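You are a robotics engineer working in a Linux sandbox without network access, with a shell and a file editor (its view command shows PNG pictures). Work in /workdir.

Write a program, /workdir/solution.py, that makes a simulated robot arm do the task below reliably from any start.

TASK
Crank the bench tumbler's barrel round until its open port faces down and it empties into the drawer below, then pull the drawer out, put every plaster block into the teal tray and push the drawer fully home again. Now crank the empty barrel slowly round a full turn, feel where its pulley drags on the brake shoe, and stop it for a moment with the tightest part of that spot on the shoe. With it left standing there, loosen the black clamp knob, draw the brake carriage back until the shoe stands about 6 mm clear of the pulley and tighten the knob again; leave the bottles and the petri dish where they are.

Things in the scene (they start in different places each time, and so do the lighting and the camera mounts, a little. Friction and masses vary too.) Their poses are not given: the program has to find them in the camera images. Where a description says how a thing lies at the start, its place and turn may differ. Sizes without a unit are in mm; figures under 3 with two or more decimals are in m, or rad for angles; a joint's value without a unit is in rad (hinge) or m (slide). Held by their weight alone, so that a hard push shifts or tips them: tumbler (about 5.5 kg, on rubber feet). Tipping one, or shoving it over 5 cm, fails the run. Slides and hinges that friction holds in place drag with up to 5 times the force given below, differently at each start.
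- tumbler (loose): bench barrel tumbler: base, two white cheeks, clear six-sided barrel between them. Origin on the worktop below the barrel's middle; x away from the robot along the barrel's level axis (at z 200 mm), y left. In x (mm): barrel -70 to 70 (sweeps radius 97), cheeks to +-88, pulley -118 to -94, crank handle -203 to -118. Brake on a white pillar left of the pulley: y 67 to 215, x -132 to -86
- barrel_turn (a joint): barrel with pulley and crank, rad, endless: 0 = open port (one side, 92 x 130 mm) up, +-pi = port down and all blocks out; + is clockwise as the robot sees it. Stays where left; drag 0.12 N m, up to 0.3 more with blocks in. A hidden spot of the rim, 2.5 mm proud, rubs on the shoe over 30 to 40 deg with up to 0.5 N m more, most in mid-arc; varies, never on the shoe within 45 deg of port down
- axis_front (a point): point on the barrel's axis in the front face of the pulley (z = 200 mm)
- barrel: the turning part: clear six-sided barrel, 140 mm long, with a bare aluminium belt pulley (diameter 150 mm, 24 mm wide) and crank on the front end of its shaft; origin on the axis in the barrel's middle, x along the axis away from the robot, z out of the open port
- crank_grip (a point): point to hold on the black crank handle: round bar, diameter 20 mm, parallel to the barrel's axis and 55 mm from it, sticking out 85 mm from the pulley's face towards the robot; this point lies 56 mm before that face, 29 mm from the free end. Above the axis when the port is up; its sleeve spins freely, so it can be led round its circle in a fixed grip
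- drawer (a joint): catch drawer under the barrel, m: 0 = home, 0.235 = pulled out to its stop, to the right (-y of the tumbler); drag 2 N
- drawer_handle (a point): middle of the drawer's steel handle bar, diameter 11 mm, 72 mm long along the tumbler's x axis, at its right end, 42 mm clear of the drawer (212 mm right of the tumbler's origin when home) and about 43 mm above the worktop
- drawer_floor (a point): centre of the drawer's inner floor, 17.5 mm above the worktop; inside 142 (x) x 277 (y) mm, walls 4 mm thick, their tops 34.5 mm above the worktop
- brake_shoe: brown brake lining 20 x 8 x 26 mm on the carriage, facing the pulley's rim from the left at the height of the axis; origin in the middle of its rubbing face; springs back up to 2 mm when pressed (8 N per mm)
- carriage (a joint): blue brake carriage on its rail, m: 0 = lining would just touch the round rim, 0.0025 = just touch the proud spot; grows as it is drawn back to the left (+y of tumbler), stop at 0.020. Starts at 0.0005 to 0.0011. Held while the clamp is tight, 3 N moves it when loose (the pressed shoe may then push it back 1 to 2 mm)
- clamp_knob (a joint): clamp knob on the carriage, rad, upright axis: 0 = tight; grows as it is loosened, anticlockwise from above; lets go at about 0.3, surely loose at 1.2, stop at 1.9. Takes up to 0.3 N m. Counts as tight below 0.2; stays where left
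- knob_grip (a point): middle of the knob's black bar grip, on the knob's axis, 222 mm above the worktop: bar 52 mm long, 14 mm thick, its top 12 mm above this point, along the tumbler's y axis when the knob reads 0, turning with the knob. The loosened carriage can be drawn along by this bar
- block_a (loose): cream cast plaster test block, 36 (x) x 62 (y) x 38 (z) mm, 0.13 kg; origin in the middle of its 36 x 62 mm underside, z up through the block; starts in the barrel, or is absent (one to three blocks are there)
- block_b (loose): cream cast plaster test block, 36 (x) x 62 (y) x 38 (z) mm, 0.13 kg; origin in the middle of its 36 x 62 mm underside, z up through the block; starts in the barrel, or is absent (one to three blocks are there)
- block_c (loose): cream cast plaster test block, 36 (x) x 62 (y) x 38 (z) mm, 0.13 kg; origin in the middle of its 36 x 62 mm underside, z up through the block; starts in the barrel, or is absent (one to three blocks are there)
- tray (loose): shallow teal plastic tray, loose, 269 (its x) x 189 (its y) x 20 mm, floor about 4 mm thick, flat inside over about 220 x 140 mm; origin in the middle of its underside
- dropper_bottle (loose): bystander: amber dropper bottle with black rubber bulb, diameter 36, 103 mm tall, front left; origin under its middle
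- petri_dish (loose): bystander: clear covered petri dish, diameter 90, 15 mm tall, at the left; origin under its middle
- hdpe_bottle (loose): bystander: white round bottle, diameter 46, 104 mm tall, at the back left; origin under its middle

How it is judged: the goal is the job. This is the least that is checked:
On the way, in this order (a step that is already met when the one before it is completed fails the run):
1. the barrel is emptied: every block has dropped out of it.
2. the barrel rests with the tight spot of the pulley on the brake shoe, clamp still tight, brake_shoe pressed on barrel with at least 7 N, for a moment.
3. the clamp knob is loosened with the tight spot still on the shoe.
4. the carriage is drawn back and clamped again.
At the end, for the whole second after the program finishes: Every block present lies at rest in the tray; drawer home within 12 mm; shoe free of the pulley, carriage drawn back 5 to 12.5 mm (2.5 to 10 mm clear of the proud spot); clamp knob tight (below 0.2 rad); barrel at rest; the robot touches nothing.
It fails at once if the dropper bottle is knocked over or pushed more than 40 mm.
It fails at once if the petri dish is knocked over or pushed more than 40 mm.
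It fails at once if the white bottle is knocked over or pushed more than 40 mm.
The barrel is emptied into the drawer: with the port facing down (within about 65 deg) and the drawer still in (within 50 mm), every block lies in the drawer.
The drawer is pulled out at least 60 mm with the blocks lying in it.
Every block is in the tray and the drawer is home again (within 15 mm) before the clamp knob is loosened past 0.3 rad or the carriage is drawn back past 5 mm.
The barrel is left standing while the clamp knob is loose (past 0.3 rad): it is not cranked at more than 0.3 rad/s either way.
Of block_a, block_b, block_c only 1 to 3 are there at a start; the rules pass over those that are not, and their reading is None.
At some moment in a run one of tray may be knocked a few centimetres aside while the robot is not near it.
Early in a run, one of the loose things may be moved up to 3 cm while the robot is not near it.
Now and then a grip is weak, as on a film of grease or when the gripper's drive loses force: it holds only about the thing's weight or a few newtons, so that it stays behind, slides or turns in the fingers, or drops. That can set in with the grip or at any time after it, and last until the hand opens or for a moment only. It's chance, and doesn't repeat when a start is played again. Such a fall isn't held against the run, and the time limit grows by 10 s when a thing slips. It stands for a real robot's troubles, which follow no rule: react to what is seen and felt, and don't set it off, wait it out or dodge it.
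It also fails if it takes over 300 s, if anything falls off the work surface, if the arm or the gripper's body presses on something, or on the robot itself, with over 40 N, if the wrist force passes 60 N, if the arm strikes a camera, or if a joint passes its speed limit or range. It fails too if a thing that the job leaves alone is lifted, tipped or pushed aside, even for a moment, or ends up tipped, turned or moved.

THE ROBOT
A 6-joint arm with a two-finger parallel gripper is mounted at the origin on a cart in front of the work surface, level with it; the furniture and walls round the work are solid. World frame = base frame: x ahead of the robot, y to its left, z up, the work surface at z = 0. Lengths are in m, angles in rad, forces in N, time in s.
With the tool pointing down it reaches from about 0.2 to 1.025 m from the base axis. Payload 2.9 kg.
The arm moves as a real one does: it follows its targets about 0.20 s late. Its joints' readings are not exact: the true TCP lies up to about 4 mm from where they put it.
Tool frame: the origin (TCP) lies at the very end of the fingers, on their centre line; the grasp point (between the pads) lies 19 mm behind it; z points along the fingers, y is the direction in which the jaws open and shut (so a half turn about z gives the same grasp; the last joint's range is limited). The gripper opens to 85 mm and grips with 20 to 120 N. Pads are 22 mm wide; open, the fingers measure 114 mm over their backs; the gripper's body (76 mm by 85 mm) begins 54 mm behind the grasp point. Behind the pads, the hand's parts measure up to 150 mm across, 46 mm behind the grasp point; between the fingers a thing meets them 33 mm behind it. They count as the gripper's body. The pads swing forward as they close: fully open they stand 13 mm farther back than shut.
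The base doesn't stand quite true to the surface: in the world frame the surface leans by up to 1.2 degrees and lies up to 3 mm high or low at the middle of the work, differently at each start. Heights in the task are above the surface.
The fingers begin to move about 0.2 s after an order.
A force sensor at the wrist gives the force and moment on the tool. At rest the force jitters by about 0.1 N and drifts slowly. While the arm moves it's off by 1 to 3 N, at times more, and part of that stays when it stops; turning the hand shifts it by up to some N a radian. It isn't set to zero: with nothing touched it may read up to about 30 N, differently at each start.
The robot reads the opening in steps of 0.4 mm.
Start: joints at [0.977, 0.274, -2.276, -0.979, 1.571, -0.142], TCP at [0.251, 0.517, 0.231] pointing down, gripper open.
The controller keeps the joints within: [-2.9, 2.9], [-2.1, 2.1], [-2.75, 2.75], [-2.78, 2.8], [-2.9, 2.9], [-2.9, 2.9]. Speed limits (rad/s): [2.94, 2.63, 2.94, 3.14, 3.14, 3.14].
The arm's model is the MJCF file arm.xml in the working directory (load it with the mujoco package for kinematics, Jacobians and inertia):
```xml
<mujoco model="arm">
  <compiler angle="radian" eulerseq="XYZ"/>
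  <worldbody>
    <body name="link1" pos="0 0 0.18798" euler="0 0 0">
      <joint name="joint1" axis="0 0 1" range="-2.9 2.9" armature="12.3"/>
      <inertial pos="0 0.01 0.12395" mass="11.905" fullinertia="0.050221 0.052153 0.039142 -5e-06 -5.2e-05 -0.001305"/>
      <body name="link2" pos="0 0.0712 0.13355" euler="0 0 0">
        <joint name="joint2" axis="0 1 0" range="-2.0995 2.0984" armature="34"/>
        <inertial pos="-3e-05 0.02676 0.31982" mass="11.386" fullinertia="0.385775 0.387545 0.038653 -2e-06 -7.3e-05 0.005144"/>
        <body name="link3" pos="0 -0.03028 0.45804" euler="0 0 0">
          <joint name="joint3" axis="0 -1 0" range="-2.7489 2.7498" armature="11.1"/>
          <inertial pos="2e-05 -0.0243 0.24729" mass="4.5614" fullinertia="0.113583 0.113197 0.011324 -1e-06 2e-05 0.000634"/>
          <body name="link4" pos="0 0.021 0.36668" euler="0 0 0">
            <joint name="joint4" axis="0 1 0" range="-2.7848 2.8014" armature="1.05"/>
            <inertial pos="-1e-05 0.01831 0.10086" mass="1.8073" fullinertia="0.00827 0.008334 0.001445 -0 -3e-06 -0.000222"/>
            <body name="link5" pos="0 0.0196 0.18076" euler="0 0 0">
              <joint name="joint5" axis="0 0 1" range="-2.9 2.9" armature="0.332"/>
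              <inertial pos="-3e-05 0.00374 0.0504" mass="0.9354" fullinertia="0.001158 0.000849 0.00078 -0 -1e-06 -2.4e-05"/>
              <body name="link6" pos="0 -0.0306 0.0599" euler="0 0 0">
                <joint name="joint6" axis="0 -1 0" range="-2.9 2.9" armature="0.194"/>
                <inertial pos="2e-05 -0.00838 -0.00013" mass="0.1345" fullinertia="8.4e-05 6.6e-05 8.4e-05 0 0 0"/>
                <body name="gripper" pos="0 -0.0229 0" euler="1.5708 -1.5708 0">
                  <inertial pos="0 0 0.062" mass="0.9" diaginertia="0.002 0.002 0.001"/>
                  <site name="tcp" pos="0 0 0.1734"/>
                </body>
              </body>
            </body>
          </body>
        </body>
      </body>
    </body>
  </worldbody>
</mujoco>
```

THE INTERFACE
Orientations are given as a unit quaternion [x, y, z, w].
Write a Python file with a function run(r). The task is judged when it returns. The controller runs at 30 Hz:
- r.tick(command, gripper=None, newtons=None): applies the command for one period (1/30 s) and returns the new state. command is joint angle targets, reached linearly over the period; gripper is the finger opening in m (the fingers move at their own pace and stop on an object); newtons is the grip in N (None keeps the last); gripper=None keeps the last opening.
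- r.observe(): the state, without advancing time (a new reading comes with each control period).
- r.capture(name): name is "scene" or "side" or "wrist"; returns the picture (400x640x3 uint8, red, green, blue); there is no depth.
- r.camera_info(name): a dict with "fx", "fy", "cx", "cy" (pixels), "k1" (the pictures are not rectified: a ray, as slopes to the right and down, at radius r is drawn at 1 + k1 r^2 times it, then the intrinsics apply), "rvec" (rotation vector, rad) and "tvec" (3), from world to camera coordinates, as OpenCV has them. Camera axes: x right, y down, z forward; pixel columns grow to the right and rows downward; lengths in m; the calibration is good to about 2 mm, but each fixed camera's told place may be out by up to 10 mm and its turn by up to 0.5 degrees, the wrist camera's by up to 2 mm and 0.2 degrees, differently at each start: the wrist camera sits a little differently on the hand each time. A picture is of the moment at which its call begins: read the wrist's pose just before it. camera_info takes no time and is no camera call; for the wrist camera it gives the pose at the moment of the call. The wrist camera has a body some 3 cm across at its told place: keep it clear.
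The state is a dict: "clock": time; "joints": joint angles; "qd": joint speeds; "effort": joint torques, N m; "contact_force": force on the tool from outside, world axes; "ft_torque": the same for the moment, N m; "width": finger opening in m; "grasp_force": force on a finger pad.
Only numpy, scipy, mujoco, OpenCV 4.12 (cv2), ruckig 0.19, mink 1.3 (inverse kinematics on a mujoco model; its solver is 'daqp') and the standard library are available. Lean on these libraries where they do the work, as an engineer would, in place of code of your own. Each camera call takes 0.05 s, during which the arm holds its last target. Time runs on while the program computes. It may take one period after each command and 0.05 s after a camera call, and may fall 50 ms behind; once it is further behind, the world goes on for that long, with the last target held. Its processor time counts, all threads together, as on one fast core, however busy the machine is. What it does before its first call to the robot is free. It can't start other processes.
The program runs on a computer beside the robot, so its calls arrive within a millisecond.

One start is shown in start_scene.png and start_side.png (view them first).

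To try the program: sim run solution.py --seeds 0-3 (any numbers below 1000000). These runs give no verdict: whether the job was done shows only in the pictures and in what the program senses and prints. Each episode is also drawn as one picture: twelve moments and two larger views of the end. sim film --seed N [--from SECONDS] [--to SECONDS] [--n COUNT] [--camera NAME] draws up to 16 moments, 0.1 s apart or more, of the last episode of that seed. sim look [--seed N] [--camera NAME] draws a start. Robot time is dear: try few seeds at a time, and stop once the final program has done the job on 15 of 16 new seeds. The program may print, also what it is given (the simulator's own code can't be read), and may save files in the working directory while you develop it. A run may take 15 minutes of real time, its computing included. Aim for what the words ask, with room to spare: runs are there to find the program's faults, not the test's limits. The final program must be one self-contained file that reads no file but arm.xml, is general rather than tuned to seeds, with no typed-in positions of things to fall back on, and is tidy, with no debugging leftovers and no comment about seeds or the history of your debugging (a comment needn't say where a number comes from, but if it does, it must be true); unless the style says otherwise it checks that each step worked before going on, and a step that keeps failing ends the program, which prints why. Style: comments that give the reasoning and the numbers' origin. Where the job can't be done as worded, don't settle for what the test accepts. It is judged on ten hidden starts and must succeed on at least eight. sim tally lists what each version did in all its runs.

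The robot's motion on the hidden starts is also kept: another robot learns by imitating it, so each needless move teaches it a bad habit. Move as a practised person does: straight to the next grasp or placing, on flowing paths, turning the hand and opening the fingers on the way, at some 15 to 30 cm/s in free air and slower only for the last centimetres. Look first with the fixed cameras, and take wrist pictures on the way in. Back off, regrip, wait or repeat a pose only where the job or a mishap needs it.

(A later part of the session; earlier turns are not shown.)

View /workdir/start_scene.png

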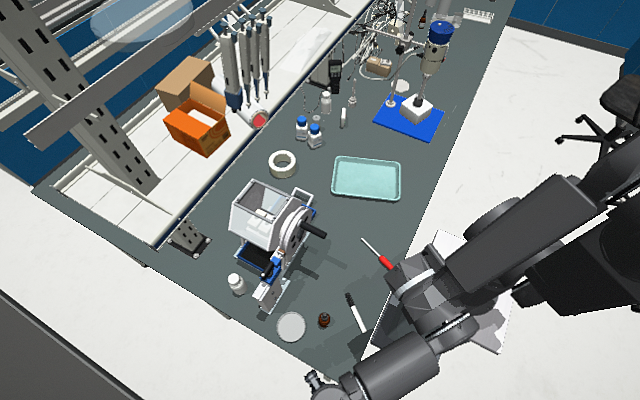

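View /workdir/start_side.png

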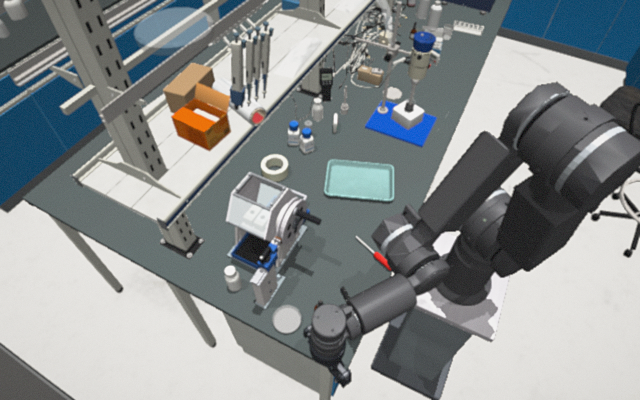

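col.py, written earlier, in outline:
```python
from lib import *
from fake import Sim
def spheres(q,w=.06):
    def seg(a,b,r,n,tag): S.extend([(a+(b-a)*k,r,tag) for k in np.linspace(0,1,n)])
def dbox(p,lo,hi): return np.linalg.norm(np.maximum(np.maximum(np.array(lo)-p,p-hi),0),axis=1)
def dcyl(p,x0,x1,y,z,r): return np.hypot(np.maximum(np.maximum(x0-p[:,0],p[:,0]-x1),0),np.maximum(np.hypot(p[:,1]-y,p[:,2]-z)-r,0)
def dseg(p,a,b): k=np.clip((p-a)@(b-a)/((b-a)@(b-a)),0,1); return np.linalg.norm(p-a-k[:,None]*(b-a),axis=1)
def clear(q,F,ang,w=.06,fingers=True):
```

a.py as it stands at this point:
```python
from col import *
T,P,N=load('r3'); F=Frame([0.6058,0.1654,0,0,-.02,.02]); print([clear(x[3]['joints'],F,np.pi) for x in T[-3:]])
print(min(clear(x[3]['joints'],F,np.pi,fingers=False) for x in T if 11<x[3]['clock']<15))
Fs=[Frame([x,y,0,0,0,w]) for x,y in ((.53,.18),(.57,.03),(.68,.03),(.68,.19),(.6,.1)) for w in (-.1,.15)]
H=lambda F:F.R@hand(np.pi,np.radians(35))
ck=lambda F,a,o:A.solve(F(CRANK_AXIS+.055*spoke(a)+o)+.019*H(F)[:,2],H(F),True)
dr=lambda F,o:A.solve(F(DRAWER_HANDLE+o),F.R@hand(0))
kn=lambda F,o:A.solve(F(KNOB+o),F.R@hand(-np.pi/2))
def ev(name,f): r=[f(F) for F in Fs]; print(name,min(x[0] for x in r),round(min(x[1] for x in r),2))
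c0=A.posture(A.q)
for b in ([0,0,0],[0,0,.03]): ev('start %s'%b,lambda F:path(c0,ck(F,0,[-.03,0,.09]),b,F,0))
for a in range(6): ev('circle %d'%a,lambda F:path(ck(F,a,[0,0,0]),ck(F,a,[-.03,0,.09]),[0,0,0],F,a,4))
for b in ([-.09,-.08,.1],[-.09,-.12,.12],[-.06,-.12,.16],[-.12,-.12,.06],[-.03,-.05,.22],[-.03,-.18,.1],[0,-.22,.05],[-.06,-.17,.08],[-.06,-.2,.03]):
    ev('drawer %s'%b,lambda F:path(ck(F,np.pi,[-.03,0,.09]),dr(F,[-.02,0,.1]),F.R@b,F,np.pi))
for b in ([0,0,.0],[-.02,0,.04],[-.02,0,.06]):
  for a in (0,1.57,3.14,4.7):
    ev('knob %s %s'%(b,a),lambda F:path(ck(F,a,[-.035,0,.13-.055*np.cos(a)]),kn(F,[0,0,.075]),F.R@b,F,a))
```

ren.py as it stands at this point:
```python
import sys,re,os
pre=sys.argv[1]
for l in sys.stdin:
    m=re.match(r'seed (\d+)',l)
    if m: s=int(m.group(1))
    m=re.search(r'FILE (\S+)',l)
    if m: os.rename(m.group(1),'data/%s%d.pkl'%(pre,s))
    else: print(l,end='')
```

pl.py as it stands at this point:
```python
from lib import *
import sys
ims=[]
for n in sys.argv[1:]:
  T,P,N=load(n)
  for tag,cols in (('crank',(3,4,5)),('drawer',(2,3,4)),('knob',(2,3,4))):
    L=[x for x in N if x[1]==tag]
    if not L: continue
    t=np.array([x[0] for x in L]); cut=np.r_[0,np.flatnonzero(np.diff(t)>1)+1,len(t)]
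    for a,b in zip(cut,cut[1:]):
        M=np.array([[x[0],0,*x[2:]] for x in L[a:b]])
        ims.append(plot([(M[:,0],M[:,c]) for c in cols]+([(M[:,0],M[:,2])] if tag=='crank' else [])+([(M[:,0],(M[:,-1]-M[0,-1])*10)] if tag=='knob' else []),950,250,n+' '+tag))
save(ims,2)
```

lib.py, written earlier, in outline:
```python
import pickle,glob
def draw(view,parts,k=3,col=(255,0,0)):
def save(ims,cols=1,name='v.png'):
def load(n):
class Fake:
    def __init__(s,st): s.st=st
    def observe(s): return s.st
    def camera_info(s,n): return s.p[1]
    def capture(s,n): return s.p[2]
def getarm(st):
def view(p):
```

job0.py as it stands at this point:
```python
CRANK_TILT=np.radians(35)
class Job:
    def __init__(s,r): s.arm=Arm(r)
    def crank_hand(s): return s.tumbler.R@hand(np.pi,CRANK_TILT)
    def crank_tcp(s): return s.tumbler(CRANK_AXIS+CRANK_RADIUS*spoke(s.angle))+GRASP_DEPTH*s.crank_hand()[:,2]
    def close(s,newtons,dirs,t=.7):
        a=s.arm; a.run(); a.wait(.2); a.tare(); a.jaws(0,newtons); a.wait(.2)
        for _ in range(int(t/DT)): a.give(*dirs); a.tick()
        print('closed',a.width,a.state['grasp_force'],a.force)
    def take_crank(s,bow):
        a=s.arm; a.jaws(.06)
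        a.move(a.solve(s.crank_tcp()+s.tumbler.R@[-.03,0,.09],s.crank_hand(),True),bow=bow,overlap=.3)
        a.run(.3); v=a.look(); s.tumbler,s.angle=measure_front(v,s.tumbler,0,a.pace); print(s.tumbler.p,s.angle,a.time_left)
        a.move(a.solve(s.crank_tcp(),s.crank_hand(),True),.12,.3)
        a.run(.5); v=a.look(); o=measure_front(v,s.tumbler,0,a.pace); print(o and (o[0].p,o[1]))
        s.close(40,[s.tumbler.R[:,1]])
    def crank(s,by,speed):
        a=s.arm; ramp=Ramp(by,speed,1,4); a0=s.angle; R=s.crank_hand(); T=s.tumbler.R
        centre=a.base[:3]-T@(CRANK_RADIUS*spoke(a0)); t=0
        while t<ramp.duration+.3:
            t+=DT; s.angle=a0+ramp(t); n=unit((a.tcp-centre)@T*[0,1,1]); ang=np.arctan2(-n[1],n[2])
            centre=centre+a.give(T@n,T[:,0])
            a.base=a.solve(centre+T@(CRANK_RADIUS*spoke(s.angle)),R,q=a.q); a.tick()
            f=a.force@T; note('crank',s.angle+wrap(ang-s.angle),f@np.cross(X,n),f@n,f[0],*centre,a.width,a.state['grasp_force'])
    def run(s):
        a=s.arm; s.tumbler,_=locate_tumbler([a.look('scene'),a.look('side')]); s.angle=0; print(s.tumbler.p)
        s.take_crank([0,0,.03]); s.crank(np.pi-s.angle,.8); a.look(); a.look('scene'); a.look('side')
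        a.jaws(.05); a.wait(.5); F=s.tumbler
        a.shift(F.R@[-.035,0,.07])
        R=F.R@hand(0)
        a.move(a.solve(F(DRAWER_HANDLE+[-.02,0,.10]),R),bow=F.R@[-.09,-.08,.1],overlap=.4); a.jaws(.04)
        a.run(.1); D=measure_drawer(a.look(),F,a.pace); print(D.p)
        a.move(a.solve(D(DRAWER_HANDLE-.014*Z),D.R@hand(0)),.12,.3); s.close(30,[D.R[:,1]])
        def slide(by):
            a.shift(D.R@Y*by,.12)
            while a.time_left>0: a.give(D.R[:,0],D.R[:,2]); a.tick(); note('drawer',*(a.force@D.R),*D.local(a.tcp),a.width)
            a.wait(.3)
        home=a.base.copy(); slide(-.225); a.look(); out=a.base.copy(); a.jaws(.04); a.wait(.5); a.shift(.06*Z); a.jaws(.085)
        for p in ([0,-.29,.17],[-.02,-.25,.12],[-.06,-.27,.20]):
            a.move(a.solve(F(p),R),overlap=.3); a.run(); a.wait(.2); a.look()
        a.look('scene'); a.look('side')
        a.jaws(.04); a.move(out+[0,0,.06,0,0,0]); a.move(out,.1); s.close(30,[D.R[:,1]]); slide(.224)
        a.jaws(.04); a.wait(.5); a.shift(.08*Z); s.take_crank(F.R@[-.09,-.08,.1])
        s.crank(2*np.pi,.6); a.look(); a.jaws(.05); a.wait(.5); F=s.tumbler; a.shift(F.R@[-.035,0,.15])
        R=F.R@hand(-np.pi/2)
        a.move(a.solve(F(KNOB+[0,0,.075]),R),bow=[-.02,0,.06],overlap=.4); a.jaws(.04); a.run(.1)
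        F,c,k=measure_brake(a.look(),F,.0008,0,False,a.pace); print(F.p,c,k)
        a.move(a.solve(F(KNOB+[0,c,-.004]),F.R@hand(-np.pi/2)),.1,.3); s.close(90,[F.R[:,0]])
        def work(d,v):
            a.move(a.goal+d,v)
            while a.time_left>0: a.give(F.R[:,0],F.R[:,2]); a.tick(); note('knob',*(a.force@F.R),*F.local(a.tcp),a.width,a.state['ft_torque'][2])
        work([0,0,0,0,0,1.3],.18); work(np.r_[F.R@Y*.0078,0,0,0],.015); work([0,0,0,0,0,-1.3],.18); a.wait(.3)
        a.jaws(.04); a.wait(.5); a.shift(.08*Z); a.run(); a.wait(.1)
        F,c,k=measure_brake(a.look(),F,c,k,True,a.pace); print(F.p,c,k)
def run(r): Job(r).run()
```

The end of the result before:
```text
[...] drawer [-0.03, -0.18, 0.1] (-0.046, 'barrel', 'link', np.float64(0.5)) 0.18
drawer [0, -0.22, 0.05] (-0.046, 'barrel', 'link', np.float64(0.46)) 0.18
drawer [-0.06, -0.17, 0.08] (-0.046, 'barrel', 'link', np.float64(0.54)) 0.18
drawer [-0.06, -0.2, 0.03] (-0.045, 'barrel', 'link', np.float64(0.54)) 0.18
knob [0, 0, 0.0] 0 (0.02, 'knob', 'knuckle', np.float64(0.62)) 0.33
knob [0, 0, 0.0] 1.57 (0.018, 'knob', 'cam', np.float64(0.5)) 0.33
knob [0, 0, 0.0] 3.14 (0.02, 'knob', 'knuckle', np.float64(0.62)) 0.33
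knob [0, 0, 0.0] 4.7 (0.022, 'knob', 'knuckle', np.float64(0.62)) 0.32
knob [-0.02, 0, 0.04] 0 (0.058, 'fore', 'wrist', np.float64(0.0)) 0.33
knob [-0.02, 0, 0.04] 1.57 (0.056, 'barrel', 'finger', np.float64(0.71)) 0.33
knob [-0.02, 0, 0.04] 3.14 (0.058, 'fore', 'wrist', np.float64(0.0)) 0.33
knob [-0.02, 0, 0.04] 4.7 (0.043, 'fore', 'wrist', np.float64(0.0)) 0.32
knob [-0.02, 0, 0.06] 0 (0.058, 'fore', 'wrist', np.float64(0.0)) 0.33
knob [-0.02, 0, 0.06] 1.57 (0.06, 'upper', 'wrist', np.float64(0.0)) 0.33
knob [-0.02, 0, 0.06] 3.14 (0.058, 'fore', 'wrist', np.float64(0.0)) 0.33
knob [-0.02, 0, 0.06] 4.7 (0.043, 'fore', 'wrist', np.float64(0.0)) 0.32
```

```bash
cd /workdir; cat > a.py <<'E'
from col import *
from scipy.optimize import minimize
from multiprocessing import Pool
Fs=[Frame([x,y,0,0,0,w]) for x,y,w in ((.53,.18,-.1),(.57,.03,.15),(.57,.03,-.1),(.68,.03,-.1),(.68,.19,.15))]
H=lambda F:F.R@hand(np.pi,np.radians(35))
ck=lambda F,a,o:A.solve(F(CRANK_AXIS+.055*spoke(a)+o)+.019*H(F)[:,2],H(F),True)
dr=lambda F,o:A.solve(F(DRAWER_HANDLE+o),F.R@hand(0))
def ev(x,ends,n=14):
    o=[];J=[];Lm=0
    for F,(c0,c1) in zip(Fs,ends):
        q=np.array([np.arctan2(c0[1],c0[0]),.4,-1.8,0,0,0]); b=np.r_[F.R@x[:3],x[3:]*5]; Pp=[];Q=[]
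        for s in np.linspace(0,1,n):
            c=c0+s*(c1-c0)+4*s*(1-s)*b; q=A.joints(c,q); o.append(clear(q,F,np.pi)+(round(s,2),)); Pp.append(c[:3]); Q.append(q)
        J.append((JOINT_RANGES-np.abs(Q).max(0)).min()); Lm+=np.linalg.norm(np.diff(Pp,axis=0),axis=1).sum()+.1*np.abs(np.diff(Q,axis=0)).max(1).sum()
    return o,min(J),Lm/len(Fs)
def opt(k):
    up,dz,x0=k; ends=[(ck(F,np.pi,[-.03,0,up]),dr(F,[-.02,0,dz])) for F in Fs]
    def f(x):
        try: o,j,L=ev(x,ends)
        except Failure: return 9
        return L+12*max(0,.04-min(o)[0])+2*max(0,.15-j)
    s=minimize(f,x0,method='Nelder-Mead',options=dict(maxfev=260,initial_simplex=np.vstack([x0,x0+np.eye(6)*.05]))); o,j,L=ev(s.x,ends,40); return k[:2],s.x,min(o),j,L
for r in Pool(4).map(opt,[(.09,.1,np.array([-.05,-.08,.22,0,0,0])),(.09,.1,np.array([-.12,-.05,.1,-.1,.1,0])),(.09,.14,np.array([-.05,-.08,.2,.1,0,0])),(.09,.14,np.array([-.12,-.05,.1,-.1,.1,0]))]): print(r)
E
time python3 a.py
```

```text
((0.09, 0.1), array([-0.0629, -0.1214,  0.2017, -0.071 ,  0.017 ,  0.0946]), (0.032, 'barrel', 'wrist', np.float64(0.49)), np.float64(0.17617086169753327), np.float64(0.9387032222155248))
((0.09, 0.1), array([-0.0573, -0.0217,  0.232 , -0.1261,  0.056 ,  0.013 ]), (0.037, 'barrel', 'cam', np.float64(0.49)), np.float64(0.17356066967416428), np.float64(0.9264307920656242))
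((0.09, 0.14), array([-0.0698, -0.0747,  0.1942, -0.0732,  0.0329,  0.0949]), (0.032, 'barrel', 'cam', np.float64(0.56)), np.float64(0.20576848190317154), np.float64(0.8873487712976124))
((0.09, 0.14), array([-0.0435, -0.0538,  0.1642, -0.1845,  0.1177,  0.2162]), (0.033, 'shoulder', 'wrist', np.float64(0.13)), np.float64(0.1483086792636632), np.float64(0.8556334386400704))

real	0m18.053s
user	1m5.985s
sys	0m0.176s
```

```bash
cd /workdir; python3 - <<'E'
s=open('a.py').read(); s=s[:s.index('for r in Pool')]
s+='''
for dz in (.11,.14):
  ends=[(ck(F,np.pi,[-.03,0,.09]),dr(F,[-.02,0,dz])) for F in Fs]
  for x in ([-.06,-.09,.24,0,0,0],[-.07,-.06,.23,0,0,0],[-.06,-.05,.21,-.1,0,0],[-.07,-.05,.22,-.08,0,0],[-.07,-.06,.2,-.12,.04,0]):
    o,j,L=ev(np.array(x),ends,40); print(dz,x,min(o),j,L)
'''
exec(s)
E
sed -i 's/F.R@\[-.09,-.08,.1\]/F.R@[-.07,-.06,.24]/g; s/DRAWER_HANDLE+\[-.02,0,.10\]/DRAWER_HANDLE+[-.02,0,.12]/; s/a.shift(.08\*Z); s.take_crank/a.shift(.12*Z); s.take_crank/; s/a.shift(F.R@\[-.035,0,.07\])/a.shift(F.R@[-.03,0,.09])/' job0.py
cat src/p*.py job0.py rec.py > dev.py; time sim run dev.py --seeds 3 | python3 ren.py r; python3 pl.py r3
```

View /workdir/v.png

```text
0.11 [-0.06, -0.09, 0.24, 0, 0, 0] (0.041, 'barrel', 'cam', np.float64(0.59)) 0.1820529470293928 1.0028623446179008
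0.11 [-0.07, -0.06, 0.23, 0, 0, 0] (0.024, 'barrel', 'cam', np.float64(0.59)) 0.18205294760586233 0.9709880407293365
0.11 [-0.06, -0.05, 0.21, -0.1, 0, 0] (0.007, 'barrel', 'cam', np.float64(0.54)) 0.18205295010587985 0.9035650134585941
0.11 [-0.07, -0.05, 0.22, -0.08, 0, 0] (0.018, 'barrel', 'cam', np.float64(0.56)) 0.18205295010634215 0.9187893621920751
0.11 [-0.07, -0.06, 0.2, -0.12, 0.04, 0] (0.012, 'barrel', 'cam', np.float64(0.51)) 0.17847368251587703 0.8920819102084835
0.14 [-0.06, -0.09, 0.24, 0, 0, 0] (0.055, 'barrel', 'knuckle', np.float64(1.0)) 0.20576847938130527 0.9961148999731193
0.14 [-0.07, -0.06, 0.23, 0, 0, 0] (0.04, 'barrel', 'cam', np.float64(0.59)) 0.20576847973035672 0.9651711010319787
0.14 [-0.06, -0.05, 0.21, -0.1, 0, 0] (0.02, 'barrel', 'cam', np.float64(0.54)) 0.20576848192348862 0.896196502108163
0.14 [-0.07, -0.05, 0.22, -0.08, 0, 0] (0.033, 'barrel', 'cam', np.float64(0.56)) 0.20576848186804408 0.9119631285612886
0.14 [-0.07, -0.06, 0.2, -0.12, 0.04, 0] (0.025, 'barrel', 'cam', np.float64(0.51)) 0.205768481923712 0.8847220480213334
seed 3: ran (52.86 s, 0.12 s of it while the program computed)
  peaks (forces smoothed over 0.04 s; joint_speed as a share of its limit): {'wrist_N': 22.82, 'joint_speed': 0.78}
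  printed:
    0.0 [0.602 0.16  0.    0.    0.    0.   ]
    2.9 [ 0.6055  0.1653 -0.0004 -0.0002 -0.0194  0.0195] -0.050212795268975235 0.09415983382929127
    3.8 (array([ 0.6058,  0.1642,  0.0004, -0.003 , -0.0204,  0.0196]), np.float64(-0.05034321603617046))
    5.2 closed 0.018921 38.97914171218872 [-3.2257  0.5197  2.8265]
    14.5 [ 0.6091  0.1667 -0.0002 -0.0002 -0.0194  0.028 ]
    17.0 closed 0.009639 29.327681958675385 [-1.9598 -1.5452  4.6829]
    27.4 closed 0.009639 29.298191964626312 [-2.2912  2.897   3.6003]
    33.7 [ 0.6053  0.1643  0.001  -0.005  -0.0226  0.0188] -3.160751881168965 0.15421707619510272
    34.5 None
    36.0 closed 0.018921 38.80227327346802 [-6.0029 -0.4998  6.4439]
    Traceback (most recent call last):
      File "/workdir/dev.py", line 668, in run
        try: _run(_R)
             ~~~~^^^^
      File "/workdir/dev.py", line 646, in run
        def run(r): Job(r).run()
                    ~~~~~~~~~~^^
      File "/workdir/dev.py", line 638, in run
        F,c,k=measure_brake(a.look(),F,.0008,0,False,a.pace); print(F.p,c,k)
        ^^^^^
    TypeError: cannot unpack non-iterable NoneType object
seed 3 drawn, picture: /workdir/pics/film_24_3.png
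1 run

real	1m51.507s
user	0m0.068s
sys	0m0.029s
```

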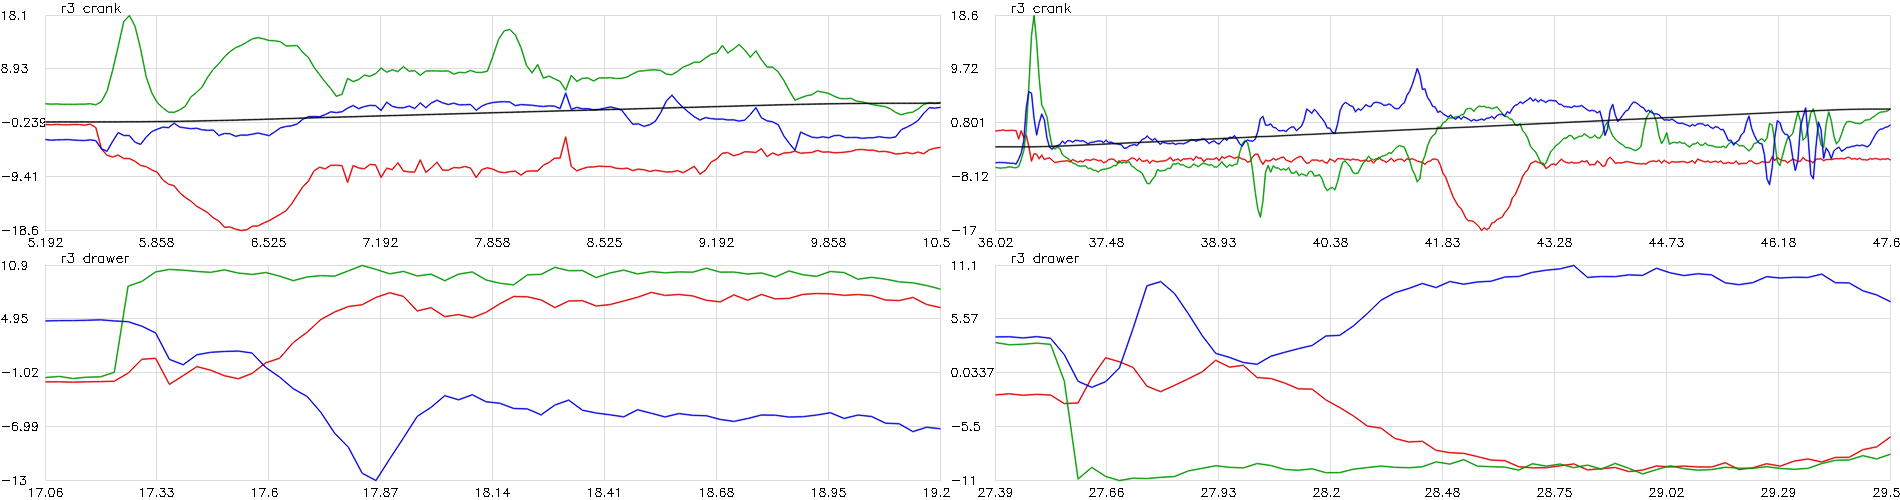

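```bash
cd /workdir; cat > sheet.py <<'E'
from lib import *
import sys
T,P,N=load(sys.argv[1]); ims=[]
sel=eval(sys.argv[2]) if len(sys.argv)>2 else [i for i,p in enumerate(P) if p[0]=='wrist']
for i in sel:
    p=P[i]; v=view(p); im=p[2].copy(); cs,_=cv2.findContours((v.clear==0).astype(np.uint8),cv2.RETR_LIST,cv2.CHAIN_APPROX_SIMPLE); cv2.drawContours(im,cs,-1,(255,0,0),1)
    cv2.putText(im,'%d %s %.1f'%(i,p[0],p[3]['clock']),(5,15),0,.5,(255,255,0)); ims.append(im)
save(ims,3)
E
python3 sheet.py r3; ls src
```

View /workdir/v.png

```text
p0.py
p1.py
p2.py
p4.py
```

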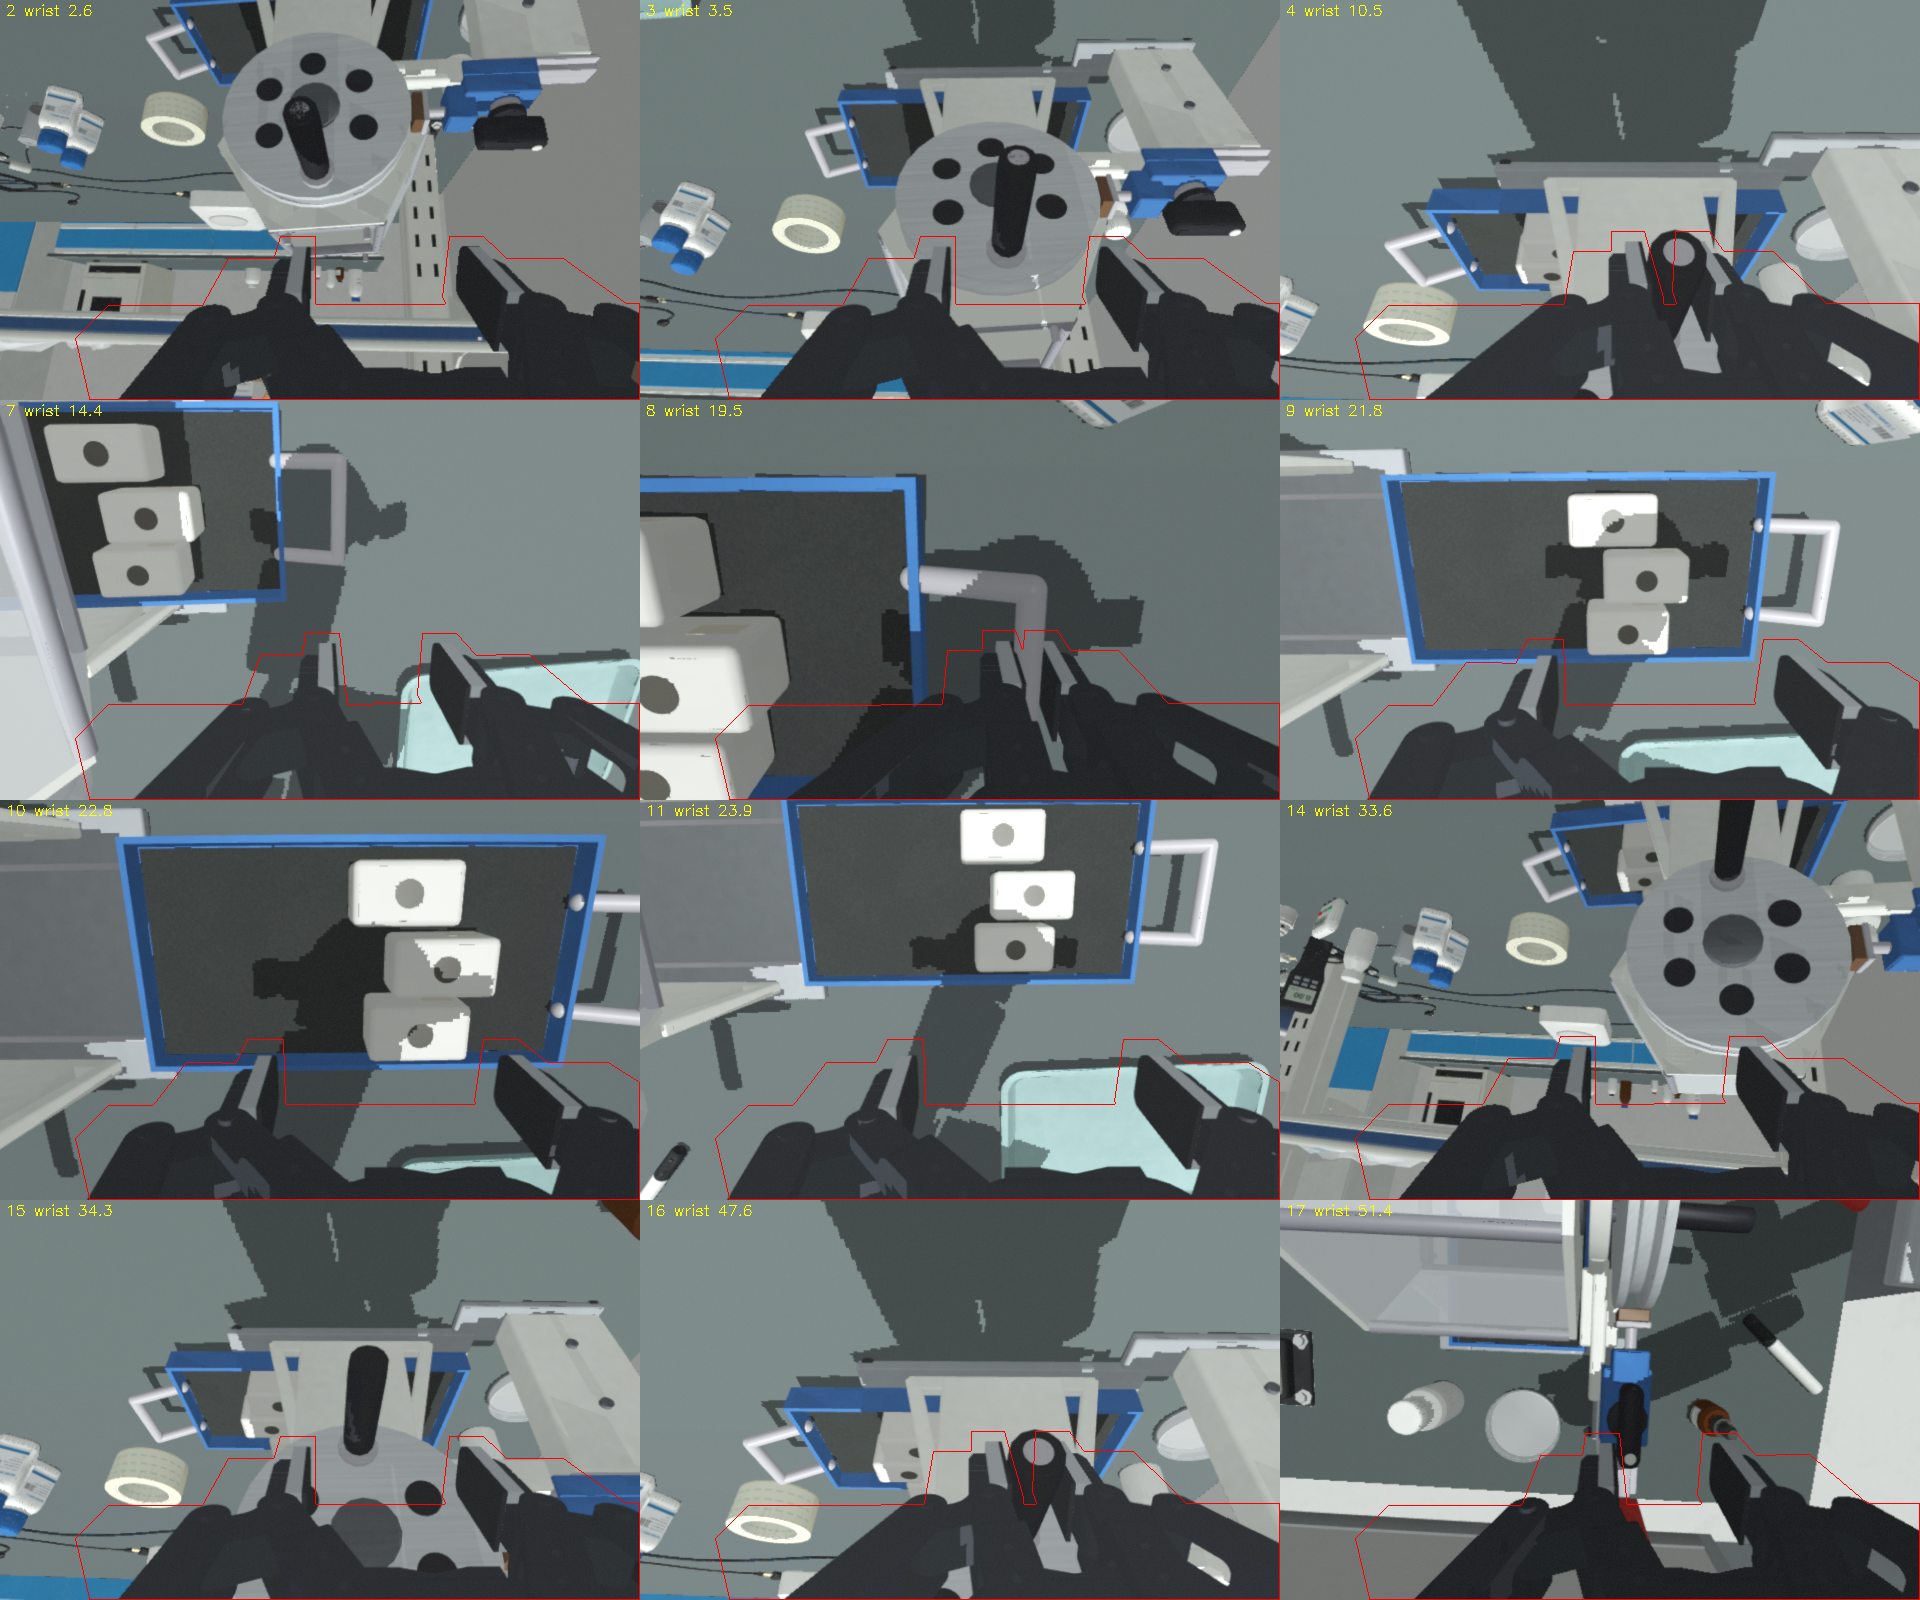

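```bash
cd /workdir; cat > a.py <<'E'
from lib import *
for s in range(16):
    D=pickle.load(open('data/g%d.pkl'%s,'rb')); w=D['wrist'].astype(float); o=[]
    for reg in (w[170:215,480:520],w[100:200,100:250]):
        m=np.median(reg.reshape(-1,3),0); o+=[m,np.round(m/m[1],2)]
    print(s,*o)
T,P,N=load('r3')
for i,pts in ((9,dict(lit=(310,105),shade=(340,170),floor=(200,150),floorsh=(300,165),table=(300,30),tablesh=(330,290),tray=(450,360),dotlit=(330,117),dotsh=(366,180),base=(50,150),handle=(548,170),cheek=(40,270))),(7,dict(shade=(70,45),side=(150,50),table=(500,100)))):
    for k,(u,v) in pts.items(): print(i,k,P[i][2][v-1:v+2,u-1:u+2].reshape(-1,3).mean(0).round())
save([cv2.resize(P[10][2][30:290,320:640],None,fx=3,fy=3,interpolation=cv2.INTER_CUBIC),cv2.resize(P[7][2][0:260,0:320],None,fx=3,fy=3,interpolation=cv2.INTER_CUBIC)],2)
E
python3 a.py
```

View /workdir/v.png

```text
0 [52. 60. 61.] [0.87 1.   1.02] [148. 153. 153.] [0.97 1.   1.  ]
1 [60. 66. 65.] [0.91 1.   0.98] [170. 171. 166.] [0.99 1.   0.97]
2 [55. 63. 63.] [0.87 1.   1.  ] [155. 159. 157.] [0.97 1.   0.99]
3 [64. 73. 73.] [0.88 1.   1.  ] [170. 174. 172.] [0.98 1.   0.99]
4 [66. 76. 77.] [0.87 1.   1.01] [162. 165. 164.] [0.98 1.   0.99]
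5 [78. 87. 86.] [0.9  1.   0.99] [181. 185. 185.] [0.98 1.   1.  ]
6 [57. 67. 67.] [0.85 1.   1.  ] [151. 153. 149.] [0.99 1.   0.97]
7 [59. 67. 68.] [0.88 1.   1.01] [164. 165. 162.] [0.99 1.   0.98]
8 [72. 79. 77.] [0.91 1.   0.97] [171. 174. 175.] [0.98 1.   1.01]
9 [59. 68. 68.] [0.87 1.   1.  ] [162. 164. 162.] [0.99 1.   0.99]
10 [56. 62. 61.] [0.9  1.   0.98] [159. 162. 157.] [0.98 1.   0.97]
11 [56. 63. 64.] [0.89 1.   1.02] [163. 165. 165.] [0.99 1.   1.  ]
12 [65. 75. 76.] [0.87 1.   1.01] [176. 181. 179.] [0.97 1.   0.99]
13 [63. 72. 72.] [0.88 1.   1.  ] [170. 176. 175.] [0.97 1.   0.99]
14 [59. 66. 66.] [0.89 1.   1.  ] [159. 162. 160.] [0.98 1.   0.99]
15 [64. 72. 74.] [0.89 1.   1.03] [161. 164. 162.] [0.98 1.   0.99]
9 lit [255. 255. 255.]
9 shade [174. 176. 172.]
9 floor [80. 85. 83.]
9 floorsh [47. 48. 48.]
9 table [130. 145. 143.]
9 tablesh [73. 80. 81.]
9 tray [189. 222. 221.]
9 dotlit [198. 200. 195.]
9 dotsh [72. 73. 68.]
9 base [122. 129. 132.]
9 handle [247. 248. 251.]
9 cheek [173. 178. 172.]
7 shade [171. 172. 167.]
7 side [156. 158. 153.]
7 table [127. 140. 139.]
```

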